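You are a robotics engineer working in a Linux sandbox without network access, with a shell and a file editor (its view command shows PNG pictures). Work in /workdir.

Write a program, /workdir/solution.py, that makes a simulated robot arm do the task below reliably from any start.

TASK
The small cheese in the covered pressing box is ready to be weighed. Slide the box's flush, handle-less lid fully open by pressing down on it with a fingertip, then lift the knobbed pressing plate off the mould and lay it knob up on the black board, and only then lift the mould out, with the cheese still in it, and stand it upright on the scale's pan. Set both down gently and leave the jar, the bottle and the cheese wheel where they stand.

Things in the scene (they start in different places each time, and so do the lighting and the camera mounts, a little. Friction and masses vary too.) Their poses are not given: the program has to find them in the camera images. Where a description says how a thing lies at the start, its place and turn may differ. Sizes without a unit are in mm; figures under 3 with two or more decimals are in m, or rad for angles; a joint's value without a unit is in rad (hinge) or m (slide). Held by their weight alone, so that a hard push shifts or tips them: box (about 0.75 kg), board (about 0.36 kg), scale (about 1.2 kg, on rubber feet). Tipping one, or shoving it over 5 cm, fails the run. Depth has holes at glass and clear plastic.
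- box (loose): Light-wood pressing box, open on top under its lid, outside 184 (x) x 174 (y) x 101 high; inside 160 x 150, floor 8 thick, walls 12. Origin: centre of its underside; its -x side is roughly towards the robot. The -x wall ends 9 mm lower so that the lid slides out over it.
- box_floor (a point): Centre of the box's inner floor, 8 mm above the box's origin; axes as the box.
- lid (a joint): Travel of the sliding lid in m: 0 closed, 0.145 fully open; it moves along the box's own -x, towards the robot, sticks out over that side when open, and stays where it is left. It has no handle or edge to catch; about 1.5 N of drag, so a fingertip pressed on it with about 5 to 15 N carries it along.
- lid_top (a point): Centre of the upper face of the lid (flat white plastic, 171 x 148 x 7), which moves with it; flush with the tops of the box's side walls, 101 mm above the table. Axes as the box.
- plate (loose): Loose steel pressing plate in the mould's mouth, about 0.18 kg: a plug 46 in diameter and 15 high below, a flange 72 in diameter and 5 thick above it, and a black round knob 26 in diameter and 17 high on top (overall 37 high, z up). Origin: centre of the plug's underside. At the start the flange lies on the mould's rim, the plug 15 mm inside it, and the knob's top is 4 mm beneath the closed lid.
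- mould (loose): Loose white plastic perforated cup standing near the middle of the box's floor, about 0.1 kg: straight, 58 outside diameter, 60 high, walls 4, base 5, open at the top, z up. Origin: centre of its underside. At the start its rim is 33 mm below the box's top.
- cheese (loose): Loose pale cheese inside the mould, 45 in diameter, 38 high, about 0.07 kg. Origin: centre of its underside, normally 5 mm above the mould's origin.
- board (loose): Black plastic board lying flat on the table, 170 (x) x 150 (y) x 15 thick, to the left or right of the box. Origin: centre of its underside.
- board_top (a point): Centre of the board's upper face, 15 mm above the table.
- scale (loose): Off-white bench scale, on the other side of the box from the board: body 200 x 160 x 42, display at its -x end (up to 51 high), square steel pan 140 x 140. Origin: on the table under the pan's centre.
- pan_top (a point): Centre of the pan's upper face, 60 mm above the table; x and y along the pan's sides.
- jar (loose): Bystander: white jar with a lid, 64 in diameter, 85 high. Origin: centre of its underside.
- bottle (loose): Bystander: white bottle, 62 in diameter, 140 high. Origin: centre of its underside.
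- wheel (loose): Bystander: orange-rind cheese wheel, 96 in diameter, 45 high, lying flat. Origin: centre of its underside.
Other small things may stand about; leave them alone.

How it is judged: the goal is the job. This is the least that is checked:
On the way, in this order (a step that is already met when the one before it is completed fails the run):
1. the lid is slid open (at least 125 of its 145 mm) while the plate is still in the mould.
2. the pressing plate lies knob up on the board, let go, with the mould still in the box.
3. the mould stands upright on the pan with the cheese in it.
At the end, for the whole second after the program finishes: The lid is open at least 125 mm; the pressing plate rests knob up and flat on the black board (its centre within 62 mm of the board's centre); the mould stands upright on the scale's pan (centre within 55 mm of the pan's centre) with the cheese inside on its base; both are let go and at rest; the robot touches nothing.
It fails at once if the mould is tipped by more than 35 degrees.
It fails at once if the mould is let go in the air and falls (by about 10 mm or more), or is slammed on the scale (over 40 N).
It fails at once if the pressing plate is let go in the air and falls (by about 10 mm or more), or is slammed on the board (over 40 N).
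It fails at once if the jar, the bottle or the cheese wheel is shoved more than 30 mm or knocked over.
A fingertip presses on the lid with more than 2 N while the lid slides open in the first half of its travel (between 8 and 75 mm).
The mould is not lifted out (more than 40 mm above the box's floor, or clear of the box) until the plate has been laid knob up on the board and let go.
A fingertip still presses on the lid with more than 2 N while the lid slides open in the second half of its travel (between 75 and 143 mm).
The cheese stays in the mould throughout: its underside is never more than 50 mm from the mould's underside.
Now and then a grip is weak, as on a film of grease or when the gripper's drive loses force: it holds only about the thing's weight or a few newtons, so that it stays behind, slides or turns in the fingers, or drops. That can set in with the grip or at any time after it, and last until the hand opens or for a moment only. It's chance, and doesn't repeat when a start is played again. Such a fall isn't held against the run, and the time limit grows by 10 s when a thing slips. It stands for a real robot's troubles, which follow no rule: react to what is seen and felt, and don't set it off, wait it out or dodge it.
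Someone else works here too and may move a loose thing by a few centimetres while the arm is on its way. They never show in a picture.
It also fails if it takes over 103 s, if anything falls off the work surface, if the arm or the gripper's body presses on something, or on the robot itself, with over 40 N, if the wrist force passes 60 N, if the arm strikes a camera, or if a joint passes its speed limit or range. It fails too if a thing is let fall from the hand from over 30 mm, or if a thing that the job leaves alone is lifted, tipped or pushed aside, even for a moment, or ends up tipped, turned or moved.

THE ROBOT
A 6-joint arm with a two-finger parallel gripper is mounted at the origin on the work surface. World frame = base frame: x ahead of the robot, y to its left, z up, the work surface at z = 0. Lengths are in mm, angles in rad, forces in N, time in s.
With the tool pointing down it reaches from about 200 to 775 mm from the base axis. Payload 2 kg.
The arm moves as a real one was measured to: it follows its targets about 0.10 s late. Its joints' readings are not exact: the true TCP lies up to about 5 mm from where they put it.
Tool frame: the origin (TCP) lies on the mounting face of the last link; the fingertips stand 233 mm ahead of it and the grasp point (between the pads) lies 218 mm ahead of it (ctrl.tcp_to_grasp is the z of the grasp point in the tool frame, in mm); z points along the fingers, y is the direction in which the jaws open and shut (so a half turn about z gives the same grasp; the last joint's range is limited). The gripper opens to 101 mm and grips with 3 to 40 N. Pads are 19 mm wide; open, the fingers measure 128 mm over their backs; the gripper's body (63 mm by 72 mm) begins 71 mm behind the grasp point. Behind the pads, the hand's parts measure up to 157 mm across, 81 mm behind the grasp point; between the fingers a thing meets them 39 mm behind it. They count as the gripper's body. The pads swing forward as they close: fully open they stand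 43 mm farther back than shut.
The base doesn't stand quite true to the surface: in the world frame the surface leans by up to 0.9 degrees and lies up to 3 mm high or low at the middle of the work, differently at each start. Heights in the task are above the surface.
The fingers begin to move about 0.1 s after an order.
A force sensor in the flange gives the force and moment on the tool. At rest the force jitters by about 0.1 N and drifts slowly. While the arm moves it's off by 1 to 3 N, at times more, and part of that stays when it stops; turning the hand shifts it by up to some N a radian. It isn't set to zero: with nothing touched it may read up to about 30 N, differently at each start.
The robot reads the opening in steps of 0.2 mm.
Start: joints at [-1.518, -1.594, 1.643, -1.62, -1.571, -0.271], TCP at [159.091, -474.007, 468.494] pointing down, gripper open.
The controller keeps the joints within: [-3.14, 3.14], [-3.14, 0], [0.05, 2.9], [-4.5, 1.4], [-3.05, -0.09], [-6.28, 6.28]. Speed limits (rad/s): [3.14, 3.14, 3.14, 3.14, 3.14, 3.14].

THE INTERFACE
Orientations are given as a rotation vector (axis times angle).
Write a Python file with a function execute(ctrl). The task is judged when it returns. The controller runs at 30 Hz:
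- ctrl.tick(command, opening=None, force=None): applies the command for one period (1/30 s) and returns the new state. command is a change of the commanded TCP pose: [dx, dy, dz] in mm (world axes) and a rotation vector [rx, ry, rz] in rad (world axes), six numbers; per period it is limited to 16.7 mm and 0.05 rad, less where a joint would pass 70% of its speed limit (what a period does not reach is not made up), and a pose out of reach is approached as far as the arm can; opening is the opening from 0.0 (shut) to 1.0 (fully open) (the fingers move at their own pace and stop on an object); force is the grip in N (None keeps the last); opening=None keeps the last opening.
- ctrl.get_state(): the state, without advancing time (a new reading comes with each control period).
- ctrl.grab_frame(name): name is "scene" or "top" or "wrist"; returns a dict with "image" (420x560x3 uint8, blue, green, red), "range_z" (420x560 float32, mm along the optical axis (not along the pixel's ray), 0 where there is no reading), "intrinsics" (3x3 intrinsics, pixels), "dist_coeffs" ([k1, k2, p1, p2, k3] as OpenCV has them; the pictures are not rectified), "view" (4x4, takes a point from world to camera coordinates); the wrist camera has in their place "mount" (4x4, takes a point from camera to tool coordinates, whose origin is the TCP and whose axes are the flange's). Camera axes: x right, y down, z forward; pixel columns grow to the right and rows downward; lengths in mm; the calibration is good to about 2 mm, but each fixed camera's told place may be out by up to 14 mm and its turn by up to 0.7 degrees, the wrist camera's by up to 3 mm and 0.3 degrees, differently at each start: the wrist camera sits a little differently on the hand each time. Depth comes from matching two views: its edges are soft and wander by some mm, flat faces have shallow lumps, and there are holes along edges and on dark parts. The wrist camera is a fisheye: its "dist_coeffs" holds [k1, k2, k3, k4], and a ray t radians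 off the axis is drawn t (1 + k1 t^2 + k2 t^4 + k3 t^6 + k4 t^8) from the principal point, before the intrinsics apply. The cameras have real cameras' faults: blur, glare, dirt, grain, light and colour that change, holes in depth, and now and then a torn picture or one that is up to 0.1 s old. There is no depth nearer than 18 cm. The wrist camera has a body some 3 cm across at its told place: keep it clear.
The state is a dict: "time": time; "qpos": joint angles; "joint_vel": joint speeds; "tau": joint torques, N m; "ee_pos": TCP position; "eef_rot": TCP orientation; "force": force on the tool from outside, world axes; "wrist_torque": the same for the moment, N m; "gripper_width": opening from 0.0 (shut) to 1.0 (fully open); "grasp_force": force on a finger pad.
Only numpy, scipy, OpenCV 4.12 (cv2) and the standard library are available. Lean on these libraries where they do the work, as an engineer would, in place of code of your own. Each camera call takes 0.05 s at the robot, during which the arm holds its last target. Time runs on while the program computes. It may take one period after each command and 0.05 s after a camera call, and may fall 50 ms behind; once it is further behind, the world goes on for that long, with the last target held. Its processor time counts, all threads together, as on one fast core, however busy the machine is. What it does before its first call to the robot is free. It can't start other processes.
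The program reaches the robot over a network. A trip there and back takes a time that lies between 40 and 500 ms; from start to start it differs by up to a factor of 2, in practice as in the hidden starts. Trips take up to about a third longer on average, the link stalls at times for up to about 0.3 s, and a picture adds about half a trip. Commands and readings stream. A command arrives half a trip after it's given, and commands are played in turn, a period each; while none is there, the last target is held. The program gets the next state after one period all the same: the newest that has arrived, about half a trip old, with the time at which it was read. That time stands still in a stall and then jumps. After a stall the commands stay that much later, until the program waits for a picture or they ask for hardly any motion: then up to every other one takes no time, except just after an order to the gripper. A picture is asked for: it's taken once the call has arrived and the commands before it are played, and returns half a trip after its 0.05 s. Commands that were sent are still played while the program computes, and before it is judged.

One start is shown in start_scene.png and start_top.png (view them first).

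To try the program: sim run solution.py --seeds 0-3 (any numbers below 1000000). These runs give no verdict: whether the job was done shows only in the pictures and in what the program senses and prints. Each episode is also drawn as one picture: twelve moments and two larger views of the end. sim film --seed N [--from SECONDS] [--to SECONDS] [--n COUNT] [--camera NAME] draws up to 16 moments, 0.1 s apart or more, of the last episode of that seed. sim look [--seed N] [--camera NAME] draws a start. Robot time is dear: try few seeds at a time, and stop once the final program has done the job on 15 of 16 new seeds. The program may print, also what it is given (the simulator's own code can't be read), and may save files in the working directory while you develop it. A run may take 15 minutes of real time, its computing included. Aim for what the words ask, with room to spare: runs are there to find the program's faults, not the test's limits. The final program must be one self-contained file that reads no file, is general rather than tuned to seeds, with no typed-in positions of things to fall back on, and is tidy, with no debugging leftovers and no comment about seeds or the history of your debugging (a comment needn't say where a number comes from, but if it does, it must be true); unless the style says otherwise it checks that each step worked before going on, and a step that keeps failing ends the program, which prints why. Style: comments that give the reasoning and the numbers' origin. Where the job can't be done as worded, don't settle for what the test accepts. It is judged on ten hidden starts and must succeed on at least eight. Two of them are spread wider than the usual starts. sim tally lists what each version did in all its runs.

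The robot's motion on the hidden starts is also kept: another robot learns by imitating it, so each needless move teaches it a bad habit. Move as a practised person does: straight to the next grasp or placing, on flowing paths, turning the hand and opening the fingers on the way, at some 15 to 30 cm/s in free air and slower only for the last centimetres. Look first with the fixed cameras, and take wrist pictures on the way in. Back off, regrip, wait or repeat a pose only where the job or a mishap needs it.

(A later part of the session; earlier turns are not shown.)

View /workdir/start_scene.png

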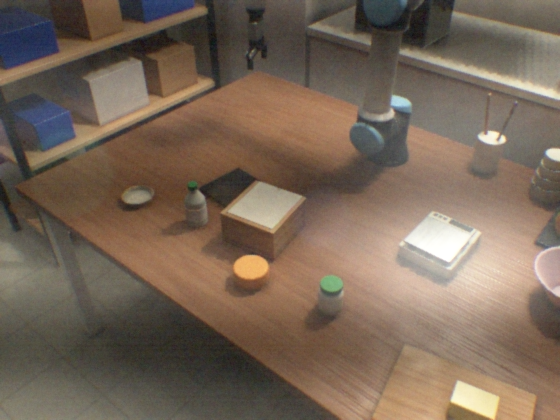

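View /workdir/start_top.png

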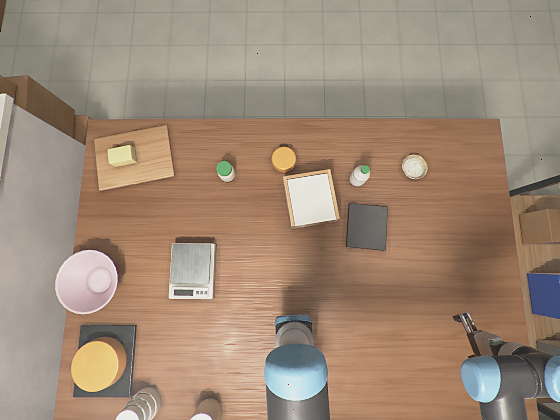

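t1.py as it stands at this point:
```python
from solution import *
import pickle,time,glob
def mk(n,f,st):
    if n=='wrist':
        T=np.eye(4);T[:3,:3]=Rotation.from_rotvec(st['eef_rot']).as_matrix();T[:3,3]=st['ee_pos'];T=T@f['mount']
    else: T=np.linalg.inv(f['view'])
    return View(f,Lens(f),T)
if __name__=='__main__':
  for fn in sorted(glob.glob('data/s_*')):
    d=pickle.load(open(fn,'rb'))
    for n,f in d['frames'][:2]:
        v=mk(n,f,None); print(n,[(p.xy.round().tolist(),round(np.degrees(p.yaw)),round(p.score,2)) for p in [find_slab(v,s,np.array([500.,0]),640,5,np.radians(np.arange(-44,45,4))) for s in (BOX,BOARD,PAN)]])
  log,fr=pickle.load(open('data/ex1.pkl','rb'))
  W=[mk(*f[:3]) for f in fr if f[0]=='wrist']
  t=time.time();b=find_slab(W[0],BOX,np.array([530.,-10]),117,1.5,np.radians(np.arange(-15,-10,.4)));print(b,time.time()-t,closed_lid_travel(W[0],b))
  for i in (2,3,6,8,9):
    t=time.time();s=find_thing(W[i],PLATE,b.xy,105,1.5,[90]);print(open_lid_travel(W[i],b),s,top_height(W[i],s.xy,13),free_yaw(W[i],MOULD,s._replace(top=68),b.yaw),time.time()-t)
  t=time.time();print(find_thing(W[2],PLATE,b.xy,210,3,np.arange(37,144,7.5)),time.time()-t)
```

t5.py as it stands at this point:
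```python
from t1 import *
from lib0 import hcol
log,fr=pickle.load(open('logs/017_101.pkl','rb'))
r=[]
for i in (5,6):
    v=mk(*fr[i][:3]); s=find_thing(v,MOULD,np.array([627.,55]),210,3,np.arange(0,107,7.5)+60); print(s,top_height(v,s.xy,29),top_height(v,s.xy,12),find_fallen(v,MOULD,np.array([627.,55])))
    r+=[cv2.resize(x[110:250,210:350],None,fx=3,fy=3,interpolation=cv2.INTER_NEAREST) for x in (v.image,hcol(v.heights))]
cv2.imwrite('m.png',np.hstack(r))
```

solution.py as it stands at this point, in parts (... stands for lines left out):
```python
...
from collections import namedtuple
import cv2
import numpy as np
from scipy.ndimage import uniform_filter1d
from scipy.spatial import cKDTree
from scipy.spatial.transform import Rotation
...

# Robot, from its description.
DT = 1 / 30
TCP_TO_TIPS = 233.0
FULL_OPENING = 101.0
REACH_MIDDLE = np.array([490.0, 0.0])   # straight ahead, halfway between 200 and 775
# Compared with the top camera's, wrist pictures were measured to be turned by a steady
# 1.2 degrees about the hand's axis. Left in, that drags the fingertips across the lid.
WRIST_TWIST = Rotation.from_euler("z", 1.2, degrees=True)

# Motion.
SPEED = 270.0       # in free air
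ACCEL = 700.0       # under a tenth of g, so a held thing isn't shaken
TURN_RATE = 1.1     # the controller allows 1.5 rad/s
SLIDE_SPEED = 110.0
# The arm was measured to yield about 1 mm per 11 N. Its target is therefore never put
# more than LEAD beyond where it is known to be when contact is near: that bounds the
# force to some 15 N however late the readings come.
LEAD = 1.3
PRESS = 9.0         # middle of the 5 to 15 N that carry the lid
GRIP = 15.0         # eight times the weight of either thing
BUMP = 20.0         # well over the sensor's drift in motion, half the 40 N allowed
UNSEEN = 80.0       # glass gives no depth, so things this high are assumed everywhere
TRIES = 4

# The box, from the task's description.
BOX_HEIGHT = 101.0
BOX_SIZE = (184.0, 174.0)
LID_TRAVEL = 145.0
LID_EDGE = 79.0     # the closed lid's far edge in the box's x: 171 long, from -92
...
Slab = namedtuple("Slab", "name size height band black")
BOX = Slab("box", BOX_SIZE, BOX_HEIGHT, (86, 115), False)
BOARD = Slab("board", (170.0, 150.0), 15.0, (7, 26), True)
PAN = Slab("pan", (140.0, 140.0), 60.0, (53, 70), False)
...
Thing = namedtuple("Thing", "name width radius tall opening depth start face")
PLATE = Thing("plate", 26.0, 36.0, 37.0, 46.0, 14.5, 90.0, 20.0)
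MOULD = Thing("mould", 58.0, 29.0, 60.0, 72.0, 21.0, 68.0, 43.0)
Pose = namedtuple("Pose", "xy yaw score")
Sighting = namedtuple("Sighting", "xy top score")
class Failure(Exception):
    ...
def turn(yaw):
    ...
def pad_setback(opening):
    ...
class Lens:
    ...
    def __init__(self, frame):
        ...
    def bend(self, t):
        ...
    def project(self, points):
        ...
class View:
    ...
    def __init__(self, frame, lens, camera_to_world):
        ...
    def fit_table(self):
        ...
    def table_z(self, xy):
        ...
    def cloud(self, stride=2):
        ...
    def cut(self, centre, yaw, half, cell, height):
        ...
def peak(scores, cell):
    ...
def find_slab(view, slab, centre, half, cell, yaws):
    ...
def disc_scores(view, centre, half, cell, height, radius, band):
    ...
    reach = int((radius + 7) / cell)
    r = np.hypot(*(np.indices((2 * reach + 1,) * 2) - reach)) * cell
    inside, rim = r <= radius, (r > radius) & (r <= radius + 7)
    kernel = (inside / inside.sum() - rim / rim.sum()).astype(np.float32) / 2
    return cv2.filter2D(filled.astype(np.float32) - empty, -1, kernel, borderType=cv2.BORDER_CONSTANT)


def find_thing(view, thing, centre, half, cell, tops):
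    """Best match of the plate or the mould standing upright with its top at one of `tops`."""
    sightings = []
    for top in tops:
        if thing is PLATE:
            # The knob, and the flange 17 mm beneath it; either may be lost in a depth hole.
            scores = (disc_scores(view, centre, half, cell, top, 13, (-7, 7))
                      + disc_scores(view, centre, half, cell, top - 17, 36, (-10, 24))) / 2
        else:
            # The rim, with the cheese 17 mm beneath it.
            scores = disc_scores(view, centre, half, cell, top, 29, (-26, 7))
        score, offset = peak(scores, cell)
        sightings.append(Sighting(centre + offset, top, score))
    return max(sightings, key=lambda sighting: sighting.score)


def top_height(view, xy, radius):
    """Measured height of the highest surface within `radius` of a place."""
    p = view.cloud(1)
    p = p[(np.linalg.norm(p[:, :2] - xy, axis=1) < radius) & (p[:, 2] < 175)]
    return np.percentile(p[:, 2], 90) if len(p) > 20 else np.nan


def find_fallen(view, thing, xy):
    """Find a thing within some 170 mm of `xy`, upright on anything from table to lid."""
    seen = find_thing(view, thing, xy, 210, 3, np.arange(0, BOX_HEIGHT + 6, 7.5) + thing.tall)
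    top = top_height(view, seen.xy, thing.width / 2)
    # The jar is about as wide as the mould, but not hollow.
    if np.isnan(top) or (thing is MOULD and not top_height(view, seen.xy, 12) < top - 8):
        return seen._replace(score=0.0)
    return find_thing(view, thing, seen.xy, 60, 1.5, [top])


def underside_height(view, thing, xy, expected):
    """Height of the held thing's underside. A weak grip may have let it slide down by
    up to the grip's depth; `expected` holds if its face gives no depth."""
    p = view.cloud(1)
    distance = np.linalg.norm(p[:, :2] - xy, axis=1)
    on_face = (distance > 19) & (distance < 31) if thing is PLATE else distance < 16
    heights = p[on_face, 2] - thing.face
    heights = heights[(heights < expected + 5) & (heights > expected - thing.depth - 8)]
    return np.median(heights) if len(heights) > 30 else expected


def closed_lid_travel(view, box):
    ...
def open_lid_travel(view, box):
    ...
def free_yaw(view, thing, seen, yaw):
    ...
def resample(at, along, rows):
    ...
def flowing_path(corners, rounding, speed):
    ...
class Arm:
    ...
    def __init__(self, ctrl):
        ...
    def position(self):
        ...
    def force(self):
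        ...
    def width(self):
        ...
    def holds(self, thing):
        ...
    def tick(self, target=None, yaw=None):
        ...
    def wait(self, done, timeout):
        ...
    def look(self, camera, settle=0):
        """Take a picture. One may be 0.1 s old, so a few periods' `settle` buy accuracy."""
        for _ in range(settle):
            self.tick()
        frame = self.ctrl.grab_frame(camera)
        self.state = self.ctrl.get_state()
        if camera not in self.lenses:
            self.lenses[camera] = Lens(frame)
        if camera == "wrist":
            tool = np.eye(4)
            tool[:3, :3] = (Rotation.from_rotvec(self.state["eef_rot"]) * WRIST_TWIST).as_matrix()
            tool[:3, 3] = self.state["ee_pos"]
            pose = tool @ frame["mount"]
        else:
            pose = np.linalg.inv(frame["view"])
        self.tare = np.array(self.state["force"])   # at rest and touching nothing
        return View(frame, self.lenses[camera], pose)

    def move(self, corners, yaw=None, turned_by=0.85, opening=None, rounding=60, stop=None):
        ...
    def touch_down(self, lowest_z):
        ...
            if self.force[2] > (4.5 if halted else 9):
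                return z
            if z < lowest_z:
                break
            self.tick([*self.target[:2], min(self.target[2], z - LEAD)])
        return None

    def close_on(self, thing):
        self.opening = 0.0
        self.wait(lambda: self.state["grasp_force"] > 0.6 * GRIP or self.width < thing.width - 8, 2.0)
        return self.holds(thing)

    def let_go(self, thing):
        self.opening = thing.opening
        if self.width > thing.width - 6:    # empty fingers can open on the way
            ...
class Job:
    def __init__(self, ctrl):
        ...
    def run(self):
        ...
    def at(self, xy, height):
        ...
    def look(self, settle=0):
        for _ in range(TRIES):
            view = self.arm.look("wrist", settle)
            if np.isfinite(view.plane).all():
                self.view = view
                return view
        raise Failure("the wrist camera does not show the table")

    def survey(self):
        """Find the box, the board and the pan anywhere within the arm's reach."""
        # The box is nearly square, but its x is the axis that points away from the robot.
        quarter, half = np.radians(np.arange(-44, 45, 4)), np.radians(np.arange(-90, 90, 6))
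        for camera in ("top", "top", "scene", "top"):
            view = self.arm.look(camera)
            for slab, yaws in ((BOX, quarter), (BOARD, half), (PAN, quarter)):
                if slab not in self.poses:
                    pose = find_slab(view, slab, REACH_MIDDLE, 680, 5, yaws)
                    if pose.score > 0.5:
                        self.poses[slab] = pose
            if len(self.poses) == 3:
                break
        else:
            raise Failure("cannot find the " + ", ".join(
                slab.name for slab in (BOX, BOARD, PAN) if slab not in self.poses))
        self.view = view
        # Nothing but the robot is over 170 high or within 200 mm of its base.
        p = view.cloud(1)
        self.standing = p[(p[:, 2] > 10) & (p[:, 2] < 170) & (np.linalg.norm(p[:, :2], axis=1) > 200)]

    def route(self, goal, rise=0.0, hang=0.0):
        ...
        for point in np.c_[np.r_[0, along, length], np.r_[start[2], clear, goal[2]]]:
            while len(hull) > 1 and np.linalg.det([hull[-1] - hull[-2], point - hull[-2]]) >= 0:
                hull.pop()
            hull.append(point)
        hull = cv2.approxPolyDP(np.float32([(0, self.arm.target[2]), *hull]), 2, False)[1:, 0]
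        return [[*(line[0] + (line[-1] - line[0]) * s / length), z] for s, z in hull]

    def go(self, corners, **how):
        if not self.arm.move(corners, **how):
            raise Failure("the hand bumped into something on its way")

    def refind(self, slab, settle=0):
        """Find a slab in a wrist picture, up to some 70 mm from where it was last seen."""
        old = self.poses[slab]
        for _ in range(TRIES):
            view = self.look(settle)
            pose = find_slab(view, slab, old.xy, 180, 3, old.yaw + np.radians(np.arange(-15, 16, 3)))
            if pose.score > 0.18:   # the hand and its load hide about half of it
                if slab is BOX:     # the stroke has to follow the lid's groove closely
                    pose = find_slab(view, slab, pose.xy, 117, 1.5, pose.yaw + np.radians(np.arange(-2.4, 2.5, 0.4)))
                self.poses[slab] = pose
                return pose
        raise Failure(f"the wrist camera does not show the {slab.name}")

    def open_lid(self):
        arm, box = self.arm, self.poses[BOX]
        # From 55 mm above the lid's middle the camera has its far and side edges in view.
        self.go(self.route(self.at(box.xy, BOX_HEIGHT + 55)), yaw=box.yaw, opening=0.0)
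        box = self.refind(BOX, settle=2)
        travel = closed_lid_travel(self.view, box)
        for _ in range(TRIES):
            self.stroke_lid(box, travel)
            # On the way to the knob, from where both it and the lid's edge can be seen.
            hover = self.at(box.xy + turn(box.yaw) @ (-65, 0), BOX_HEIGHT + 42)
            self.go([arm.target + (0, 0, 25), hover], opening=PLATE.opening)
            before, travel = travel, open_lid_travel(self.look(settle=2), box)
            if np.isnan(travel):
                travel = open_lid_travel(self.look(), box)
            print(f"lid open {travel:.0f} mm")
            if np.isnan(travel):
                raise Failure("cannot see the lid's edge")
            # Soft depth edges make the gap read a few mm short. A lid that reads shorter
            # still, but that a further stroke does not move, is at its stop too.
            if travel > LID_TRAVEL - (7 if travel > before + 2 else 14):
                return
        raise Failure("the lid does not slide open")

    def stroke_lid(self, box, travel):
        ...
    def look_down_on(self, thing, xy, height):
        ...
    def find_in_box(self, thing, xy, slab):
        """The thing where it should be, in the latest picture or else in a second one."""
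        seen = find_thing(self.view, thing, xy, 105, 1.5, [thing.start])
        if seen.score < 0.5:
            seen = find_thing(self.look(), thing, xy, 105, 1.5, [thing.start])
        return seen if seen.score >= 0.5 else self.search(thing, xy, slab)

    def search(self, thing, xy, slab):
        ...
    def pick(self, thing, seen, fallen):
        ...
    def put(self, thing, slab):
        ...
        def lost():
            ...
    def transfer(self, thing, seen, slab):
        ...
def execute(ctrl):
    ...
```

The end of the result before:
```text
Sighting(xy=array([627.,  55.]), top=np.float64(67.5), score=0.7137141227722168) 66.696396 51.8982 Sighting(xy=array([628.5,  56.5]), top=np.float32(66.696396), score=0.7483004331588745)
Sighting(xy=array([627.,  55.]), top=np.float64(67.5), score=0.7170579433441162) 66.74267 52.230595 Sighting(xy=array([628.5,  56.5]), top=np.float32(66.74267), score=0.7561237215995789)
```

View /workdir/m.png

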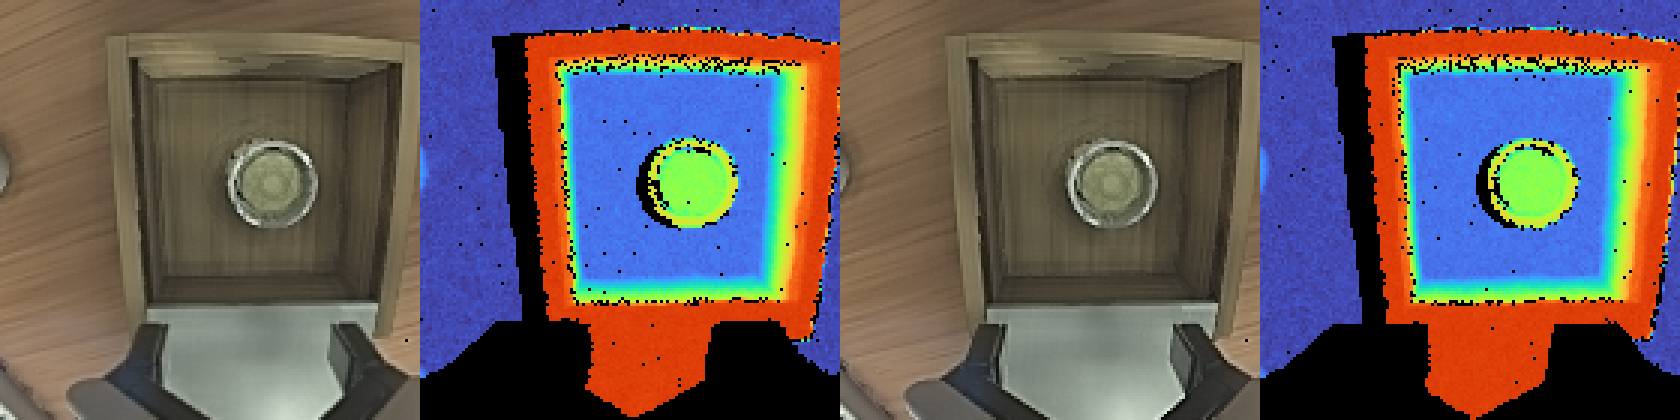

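```bash
cd /workdir; cat > t6.py <<'E'
from t1 import *
log,fr=pickle.load(open('logs/017_101.pkl','rb'))
v=mk(*fr[5][:3])
for c in ([627,55],[622,66],[623,70],[620,75],[621,80]):
    print(find_fallen(v,MOULD,np.array(c,float)))
E
python3 t6.py
cat > e4.py <<'E'
exec(open('ed.py').read())
between('def find_thing(','def top_height(','''def find_thing(view, thing, centre, half, cell, top):
    """Best match of the plate or the mould standing upright with its top at this height."""
    if thing is PLATE:
        # The knob, and the flange 17 mm beneath it; either may be lost in a depth hole.
        scores = (disc_scores(view, centre, half, cell, top, 13, (-7, 7))
                  + disc_scores(view, centre, half, cell, top - 17, 36, (-10, 24))) / 2
    else:
        # The rim, with the cheese 17 mm beneath it.
        scores = disc_scores(view, centre, half, cell, top, 29, (-26, 7))
    score, offset = peak(scores, cell)
    return Sighting(centre + offset, top, score)


''')
between('    seen = find_thing(view, thing, xy, 210','def underside_height(','''    candidates = [find_thing(view, thing, xy, 210, 3, base + thing.tall)
                  for base in np.arange(0, BOX_HEIGHT + 6, 7.5)]
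    for seen in sorted(candidates, key=lambda candidate: -candidate.score):
        top = top_height(view, seen.xy, thing.width / 2)
        # The jar is about as wide as the mould, but not hollow.
        if np.isfinite(top) and (thing is PLATE or top_height(view, seen.xy, 12) < top - 8):
            return find_thing(view, thing, seen.xy, 60, 1.5, top)
    return Sighting(xy, np.nan, 0.0)


''')
s=s.replace('1.5, [thing.start])','1.5, thing.start)')
rep('''    p = view.cloud(1)
    p = p[(np.linalg.norm(p[:, :2] - xy, axis=1) < radius) & (p[:, 2] < 175)]
    return np.percentile(p[:, 2], 90) if len(p) > 20 else np.nan''','''    x, y = view.points[..., 0] - xy[0], view.points[..., 1] - xy[1]
    heights = view.heights[(x * x + y * y < radius ** 2) & (view.heights < 175)]
    return np.percentile(heights, 90) if len(heights) > 20 else np.nan''')
rep('''a steady
# 1.2 degrees about the hand's axis.''','''a steady
# degree or so about the hand's axis.''')
rep('"z", 1.2,','"z", 1.0,')
rep("# eight times the weight of either thing","# over eight times the weight of either thing")
rep('''                    pose = find_slab(view, slab, pose.xy, 117, 1.5, pose.yaw + np.radians(np.arange(-2.4, 2.5, 0.4)))
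''','''                    yaws = pose.yaw + np.radians(np.arange(-2.4, 2.5, 0.4))
                    pose = find_slab(view, slab, pose.xy, 117, 1.5, yaws)
''')
rep('''        self.view = view
        # Nothing but''','''        self.view = view
        # Here nothing but''')
rep("# Here nothing but the robot is over 170 high or within 200 mm of its base.","# The bounds leave out the robot itself; the tallest bystander is 140 high.")
rep('''    def go(self, corners, **how):
''','''    def go(self, corners, **how):
        """A move through free air, on which nothing should be met."""
''')
rep('''    def open_lid(self):
''','''    def open_lid(self):
        """Slide the lid open. Ends with a picture of the open box, taken short of the knob."""
''')
rep('''    def close_on(self, thing):
''','''    def close_on(self, thing):
        """Shut the fingers until they bear on the thing or have plainly missed it."""
''')
save()
E
python3 e4.py; echo after; python3 t6.py; python3 -m pyflakes solution.py 2>/dev/null; awk 'length>110' solution.py; sim run solution.py --seeds 100-107
```

```text
Sighting(xy=array([628.5,  56.5]), top=np.float32(66.696396), score=0.7483004331588745)
Sighting(xy=array([628. ,  55.5]), top=np.float32(66.68758), score=0.7544359564781189)
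Sighting(xy=array([629. ,  56.5]), top=np.float32(66.62118), score=0.7435945272445679)
Sighting(xy=array([629. ,  55.5]), top=np.float32(66.71518), score=0.759619951248169)
Sighting(xy=array([628.5,  56. ]), top=np.float32(66.71394), score=0.7573034763336182)
after
Sighting(xy=array([628.5,  56.5]), top=np.float32(66.696396), score=0.7483004331588745)
Sighting(xy=array([628. ,  55.5]), top=np.float32(66.68758), score=0.7544359564781189)
Sighting(xy=array([629. ,  56.5]), top=np.float32(66.62118), score=0.7435945272445679)
Sighting(xy=array([629. ,  55.5]), top=np.float32(66.71518), score=0.759619951248169)
Sighting(xy=array([628.5,  56. ]), top=np.float32(66.71394), score=0.7573034763336182)
seed 100: ran (25.94 s, 0.12 s of it while the program computed)
  peaks (forces smoothed over 0.04 s; joint_speed as a share of its limit): {'wrist_N': 10.53, 'joint_speed': 0.19}
  printed:
    lid open 144 mm
    plate laid on the board
    mould stands on the pan, 1 mm from its middle
    done
seed 101: ran (25.27 s, 0.12 s of it while the program computed)
  peaks (forces smoothed over 0.04 s; joint_speed as a share of its limit): {'wrist_N': 16.1, 'joint_speed': 0.22}
  printed:
    lid open 143 mm
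    plate laid on the board
    mould stands on the pan, 0 mm from its middle
    done
seed 102: ran (24.76 s, 0.12 s of it while the program computed)
  peaks (forces smoothed over 0.04 s; joint_speed as a share of its limit): {'wrist_N': 13.71, 'joint_speed': 0.21}; upsets: ['board was moved 26 mm at 10.7 s']
  printed:
    lid open 144 mm
    plate laid on the board
    mould stands on the pan, 0 mm from its middle
    done
seed 103: ran (27.44 s, 0.12 s of it while the program computed)
  peaks (forces smoothed over 0.04 s; joint_speed as a share of its limit): {'wrist_N': 12.7, 'joint_speed': 0.19}; upsets: ['board was moved 18 mm at 12.1 s']
  printed:
    lid open 144 mm
    plate laid on the board
    mould stands on the pan, 1 mm from its middle
    done
seed 104: ran (25.67 s, 0.1 s of it while the program computed)
  peaks (forces smoothed over 0.04 s; joint_speed as a share of its limit): {'wrist_N': 11.16, 'joint_speed': 0.21}
  printed:
    lid open 143 mm
    plate laid on the board
    mould stands on the pan, 1 mm from its middle
    done
seed 105: ran (31.06 s, 0.18 s of it while the program computed)
  peaks (forces smoothed over 0.04 s; joint_speed as a share of its limit): {'wrist_N': 12.93, 'joint_speed': 0.21}; upsets: ['board was moved 29 mm at 16.8 s']
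  printed:
    lid open 143 mm
    the plate slipped; it is at [551. -54.], its top 91 mm high
    plate laid on the board
    mould stands on the pan, 2 mm from its middle
    done
seed 106: ran (26.57 s, 0.11 s of it while the program computed)
  peaks (forces smoothed over 0.04 s; joint_speed as a share of its limit): {'wrist_N': 15.54, 'joint_speed': 0.19}
  printed:
    lid open 143 mm
    plate laid on the board
    mould stands on the pan, 1 mm from its middle
    done
seed 107: ran (24.75 s, 0.12 s of it while the program computed)
  peaks (forces smoothed over 0.04 s; joint_speed as a share of its limit): {'wrist_N': 12.45, 'joint_speed': 0.21}
  printed:
    lid open 144 mm
    plate laid on the board
    mould stands on the pan, 0 mm from its middle
    done
seed 100 drawn, picture: /workdir/pics/film_35_100.png
seed 101 drawn, picture: /workdir/pics/film_35_101.png
seed 102 drawn, picture: /workdir/pics/film_35_102.png
seed 103 drawn, picture: /workdir/pics/film_35_103.png
seed 104 drawn, picture: /workdir/pics/film_35_104.png
seed 105 drawn, picture: /workdir/pics/film_35_105.png
seed 106 drawn, picture: /workdir/pics/film_35_106.png
seed 107 drawn, picture: /workdir/pics/film_35_107.png
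8 run
```

```bash
cd /workdir; cat > t7.py <<'E'
from t1 import *
import importlib.util,solution
log,fr=pickle.load(open('logs/017_101.pkl','rb'))
print([(f[0],f[2]['time']) for f in fr])
old={}; exec(open('i3.py').read(),old)
st=fr[5][2]; ax=Rotation.from_rotvec(st['eef_rot']).as_matrix()[:2,0]
place=log[fr[5][3]-1][0][:2]+45*ax; print(place)
for i in (5,6):
    f,st=fr[i][1:3]
    T=np.eye(4);T[:3,:3]=(Rotation.from_rotvec(st['eef_rot'])*old['WRIST_TWIST']).as_matrix();T[:3,3]=st['ee_pos']
    v=View(f,Lens(f),T@f['mount'])
    print(old['find_thing'](v,old['MOULD'],place,210,3,np.arange(0,107,7.5)+60),old['find_fallen'](v,old['MOULD'],place),find_fallen(v,MOULD,place),sep='\n')
I=[cv2.imread(f'pics/film_35_{s}.png')[675:] for s in range(100,108)]
cv2.imwrite('m.png',cv2.resize(np.vstack([np.hstack(I[i:i+2]) for i in (0,2,4,6)]),None,fx=.8,fy=.8,interpolation=cv2.INTER_AREA))
E
python3 t7.py
```

View /workdir/m.png

```text
[('top', 0.2083), ('wrist', 4.0833), ('wrist', 9.575), ('wrist', 14.1667), ('wrist', 19.1917), ('wrist', 22.7167), ('wrist', 22.9667), ('wrist', 29.7), ('wrist', 33.1167)]
[624.12997922  80.50176216]
Sighting(xy=array([702.12997922, 263.50176216]), top=np.float64(97.5), score=0.7306060194969177)
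Sighting(xy=array([702.12997922, 263.50176216]), top=np.float64(97.5), score=0.0)
Sighting(xy=array([627.12997922,  55.00176216]), top=np.float32(66.71701), score=0.7457042336463928)
Sighting(xy=array([627.12997922,  55.00176216]), top=np.float64(67.5), score=0.7254520058631897)
Sighting(xy=array([627.12997922,  55.00176216]), top=np.float32(66.838844), score=0.7547072768211365)
Sighting(xy=array([627.12997922,  55.00176216]), top=np.float32(66.838844), score=0.7547072768211365)
```

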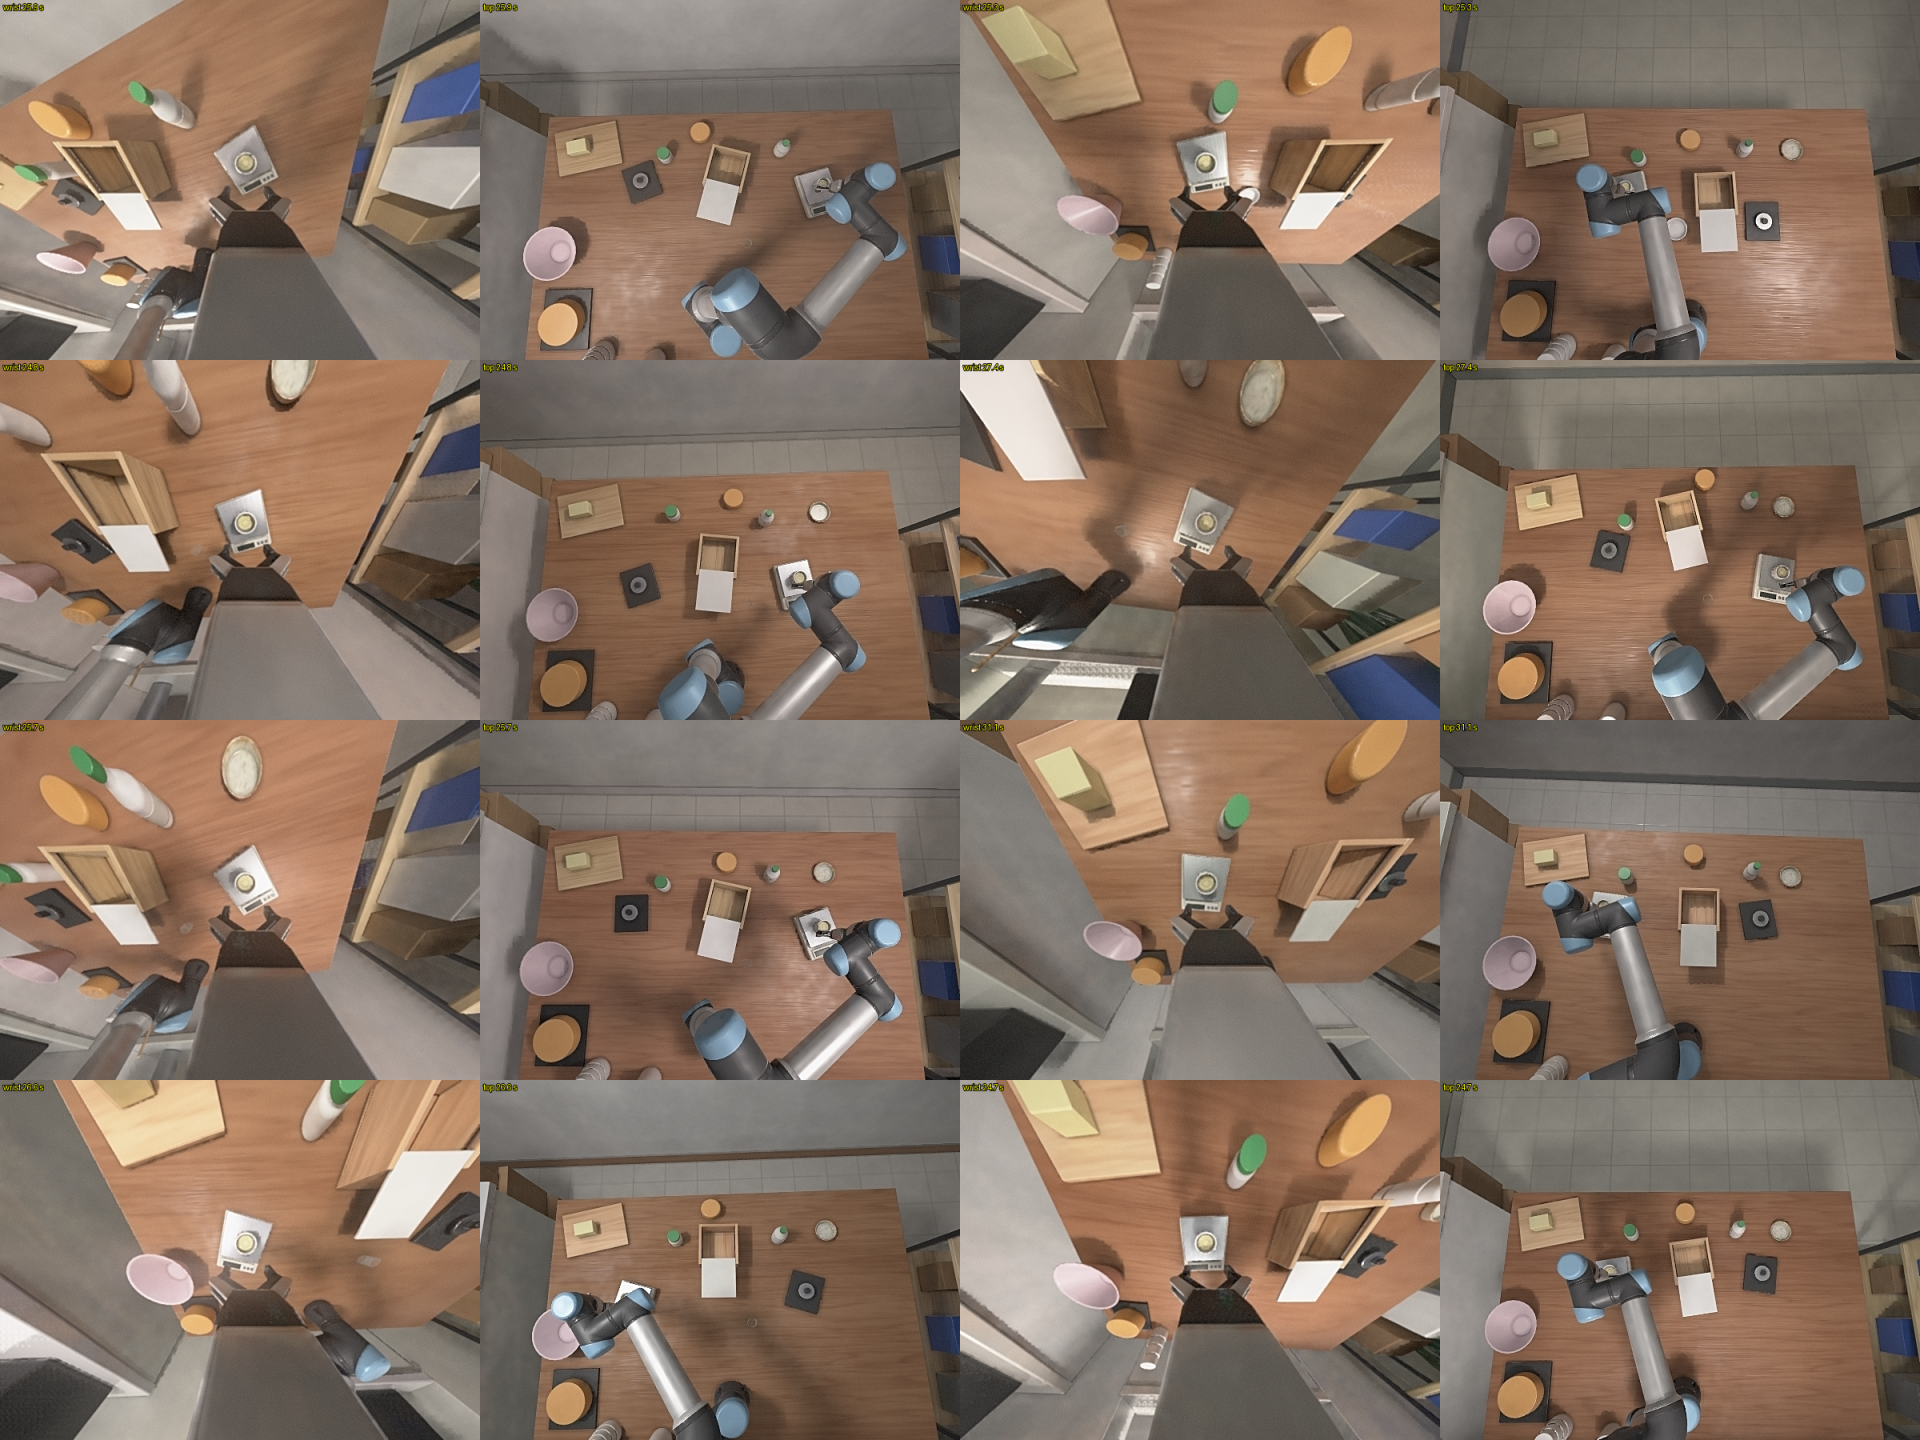

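```bash
cd /workdir; sim run solution.py --seeds 108-115; python3 -c "
import cv2,glob,numpy as np
I=[cv2.imread(glob.glob(f'pics/film_*_{s}.png')[0])[675:] for s in range(108,116)]
cv2.imwrite('m.png',cv2.resize(np.vstack([np.hstack(I[i:i+2]) for i in (0,2,4,6)]),None,fx=.8,fy=.8,interpolation=cv2.INTER_AREA))"; sim tally
```

View /workdir/m.png

```text
seed 108: ran (24.1 s, 0.12 s of it while the program computed)
  peaks (forces smoothed over 0.04 s; joint_speed as a share of its limit): {'wrist_N': 11.6, 'joint_speed': 0.2}; upsets: ['board was moved 27 mm at 10.6 s']
  printed:
    lid open 144 mm
    plate laid on the board
    mould stands on the pan, 0 mm from its middle
    done
seed 109: ran (26.31 s, 0.12 s of it while the program computed)
  peaks (forces smoothed over 0.04 s; joint_speed as a share of its limit): {'wrist_N': 11.04, 'joint_speed': 0.22}
  printed:
    lid open 144 mm
    plate laid on the board
    mould stands on the pan, 3 mm from its middle
    done
seed 110: ran (24.89 s, 0.12 s of it while the program computed)
  peaks (forces smoothed over 0.04 s; joint_speed as a share of its limit): {'wrist_N': 15.95, 'joint_speed': 0.22}
  printed:
    lid open 145 mm
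    plate laid on the board
    mould stands on the pan, 0 mm from its middle
    done
seed 111: ran (23.52 s, 0.12 s of it while the program computed)
  peaks (forces smoothed over 0.04 s; joint_speed as a share of its limit): {'wrist_N': 12.7, 'joint_speed': 0.21}
  printed:
    lid open 144 mm
    plate laid on the board
    mould stands on the pan, 0 mm from its middle
    done
seed 112: ran (25.05 s, 0.1 s of it while the program computed)
  peaks (forces smoothed over 0.04 s; joint_speed as a share of its limit): {'wrist_N': 12.78, 'joint_speed': 0.23}
  printed:
    lid open 144 mm
    plate laid on the board
    mould stands on the pan, 2 mm from its middle
    done
seed 113: ran (23.91 s, 0.11 s of it while the program computed)
  peaks (forces smoothed over 0.04 s; joint_speed as a share of its limit): {'wrist_N': 14.16, 'joint_speed': 0.21}
  printed:
    lid open 143 mm
    plate laid on the board
    mould stands on the pan, 1 mm from its middle
    done
seed 114: ran (24.52 s, 0.12 s of it while the program computed)
  peaks (forces smoothed over 0.04 s; joint_speed as a share of its limit): {'wrist_N': 13.71, 'joint_speed': 0.22}
  printed:
    lid open 144 mm
    plate laid on the board
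    mould stands on the pan, 1 mm from its middle
    done
seed 115: ran (23.57 s, 0.12 s of it while the program computed)
  peaks (forces smoothed over 0.04 s; joint_speed as a share of its limit): {'wrist_N': 16.14, 'joint_speed': 0.21}
  printed:
    lid open 143 mm
    plate laid on the board
    mould stands on the pan, 0 mm from its middle
    done
seed 108 drawn, picture: /workdir/pics/film_43_108.png
seed 109 drawn, picture: /workdir/pics/film_43_109.png
seed 110 drawn, picture: /workdir/pics/film_43_110.png
seed 111 drawn, picture: /workdir/pics/film_43_111.png
seed 112 drawn, picture: /workdir/pics/film_43_112.png
seed 113 drawn, picture: /workdir/pics/film_43_113.png
seed 114 drawn, picture: /workdir/pics/film_43_114.png
seed 115 drawn, picture: /workdir/pics/film_43_115.png
8 run
version 1, grab.py: 8 runs, on seeds 1-8; peak wrist force 0 N, highest fall 0 mm, largest shift of a thing to be left alone 0 mm
version 2, ex1.py: 1 runs, on seeds 2; peak wrist force 13 N, highest fall 0 mm, largest shift of a thing to be left alone 0 mm
version 3, dev.py: 3 runs, on seeds 1-3; peak wrist force 17 N, highest fall 1 mm, largest shift of a thing to be left alone 0 mm
version 4, dev.py: 8 runs, on seeds 4-11; peak wrist force 14 N, highest fall 1 mm, largest shift of a thing to be left alone 0 mm
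version 5, i1.py: 1 runs, on seeds 12; peak wrist force 12 N, highest fall 1 mm, largest shift of a thing to be left alone 0 mm
version 6, i2.py: 1 runs, on seeds 13; peak wrist force 14 N, highest fall 90 mm, largest shift of a thing to be left alone 0 mm
version 7, i3.py: 1 runs, on seeds 14; peak wrist force 12 N, highest fall 1 mm, largest shift of a thing to be left alone 0 mm
version 8, i4.py: 1 runs, on seeds 15; peak wrist force 12 N, highest fall 33 mm, largest shift of a thing to be left alone 0 mm
version 9, i1.py: 1 runs, on seeds 16; peak wrist force 16 N, highest fall 14 mm, largest shift of a thing to be left alone 0 mm
version 10, i2.py: 1 runs, on seeds 17; peak wrist force 12 N, highest fall 106 mm, largest shift of a thing to be left alone 0 mm
version 11, i3.py: 1 runs, on seeds 18; peak wrist force 12 N, highest fall 15 mm, largest shift of a thing to be left alone 0 mm
version 12, solution.py as it stands: 16 runs, on seeds 100-115; peak wrist force 16 N, highest fall 1 mm, largest shift of a thing to be left alone 0 mm
```

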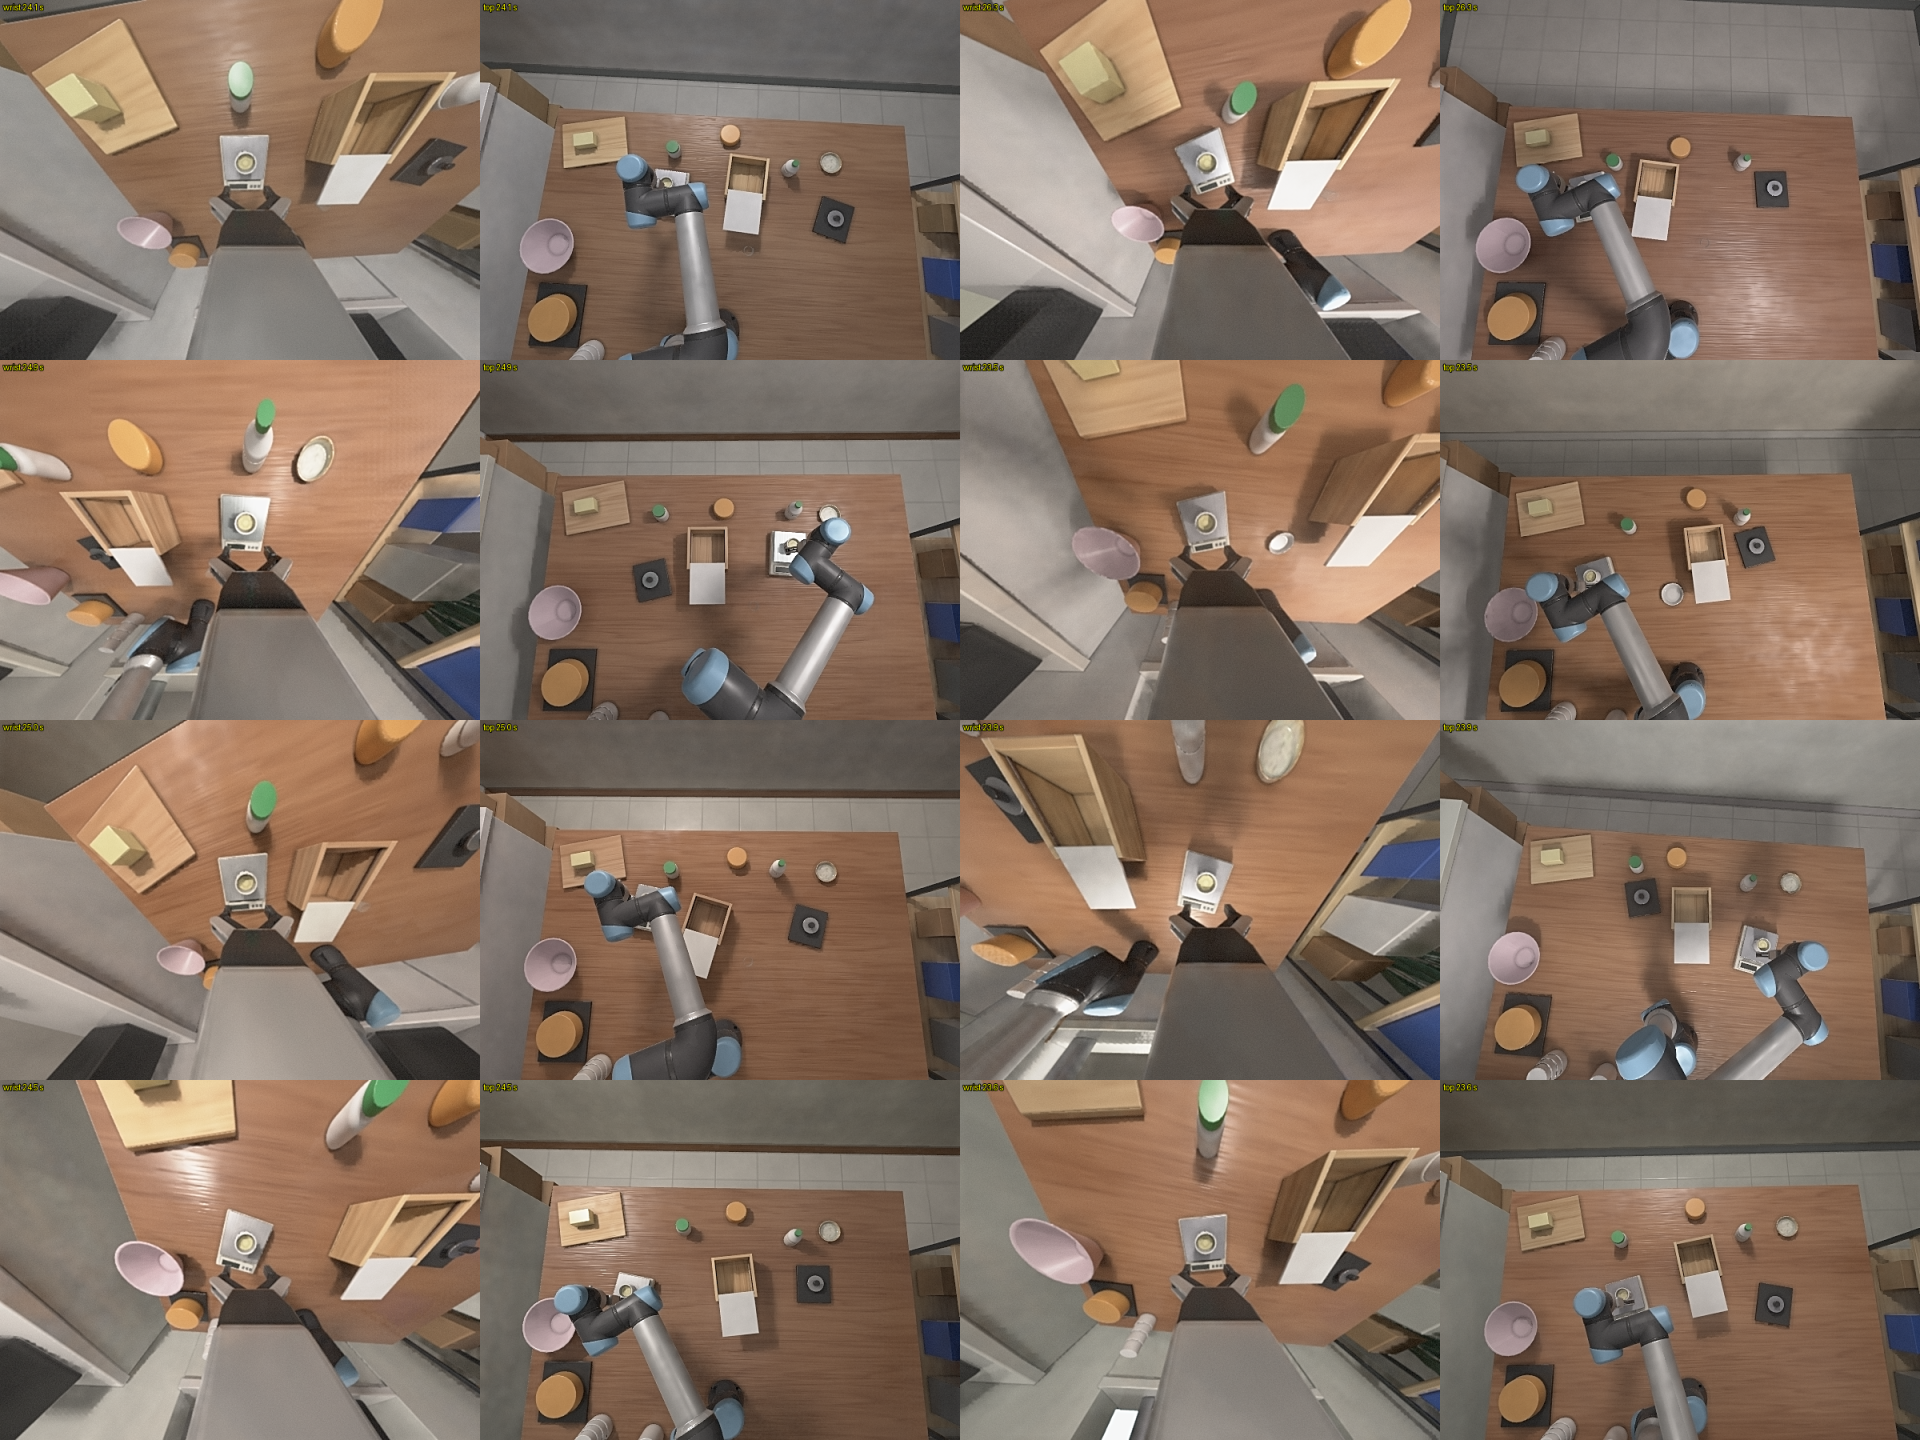

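```bash
cd /workdir; grep -nE 'print\(|open\(|import |seed|pickle' solution.py; wc -l solution.py
```

```text
10:from collections import namedtuple
12:import cv2
13:import numpy as np
14:from scipy.ndimage import uniform_filter1d
15:from scipy.spatial import cKDTree
16:from scipy.spatial.transform import Rotation
572:            print(f"lid open {travel:.0f} mm")
693:                print("plate laid on the board")
698:                print(f"{thing.name} stands on the {slab.name}, {off:.0f} mm from its middle")
700:            print(f"the {thing.name} slipped; it is at {seen.xy.round()}, its top {seen.top:.0f} mm high")
707:        print("done")
709:        print("stopped:", why)
709 solution.py
```

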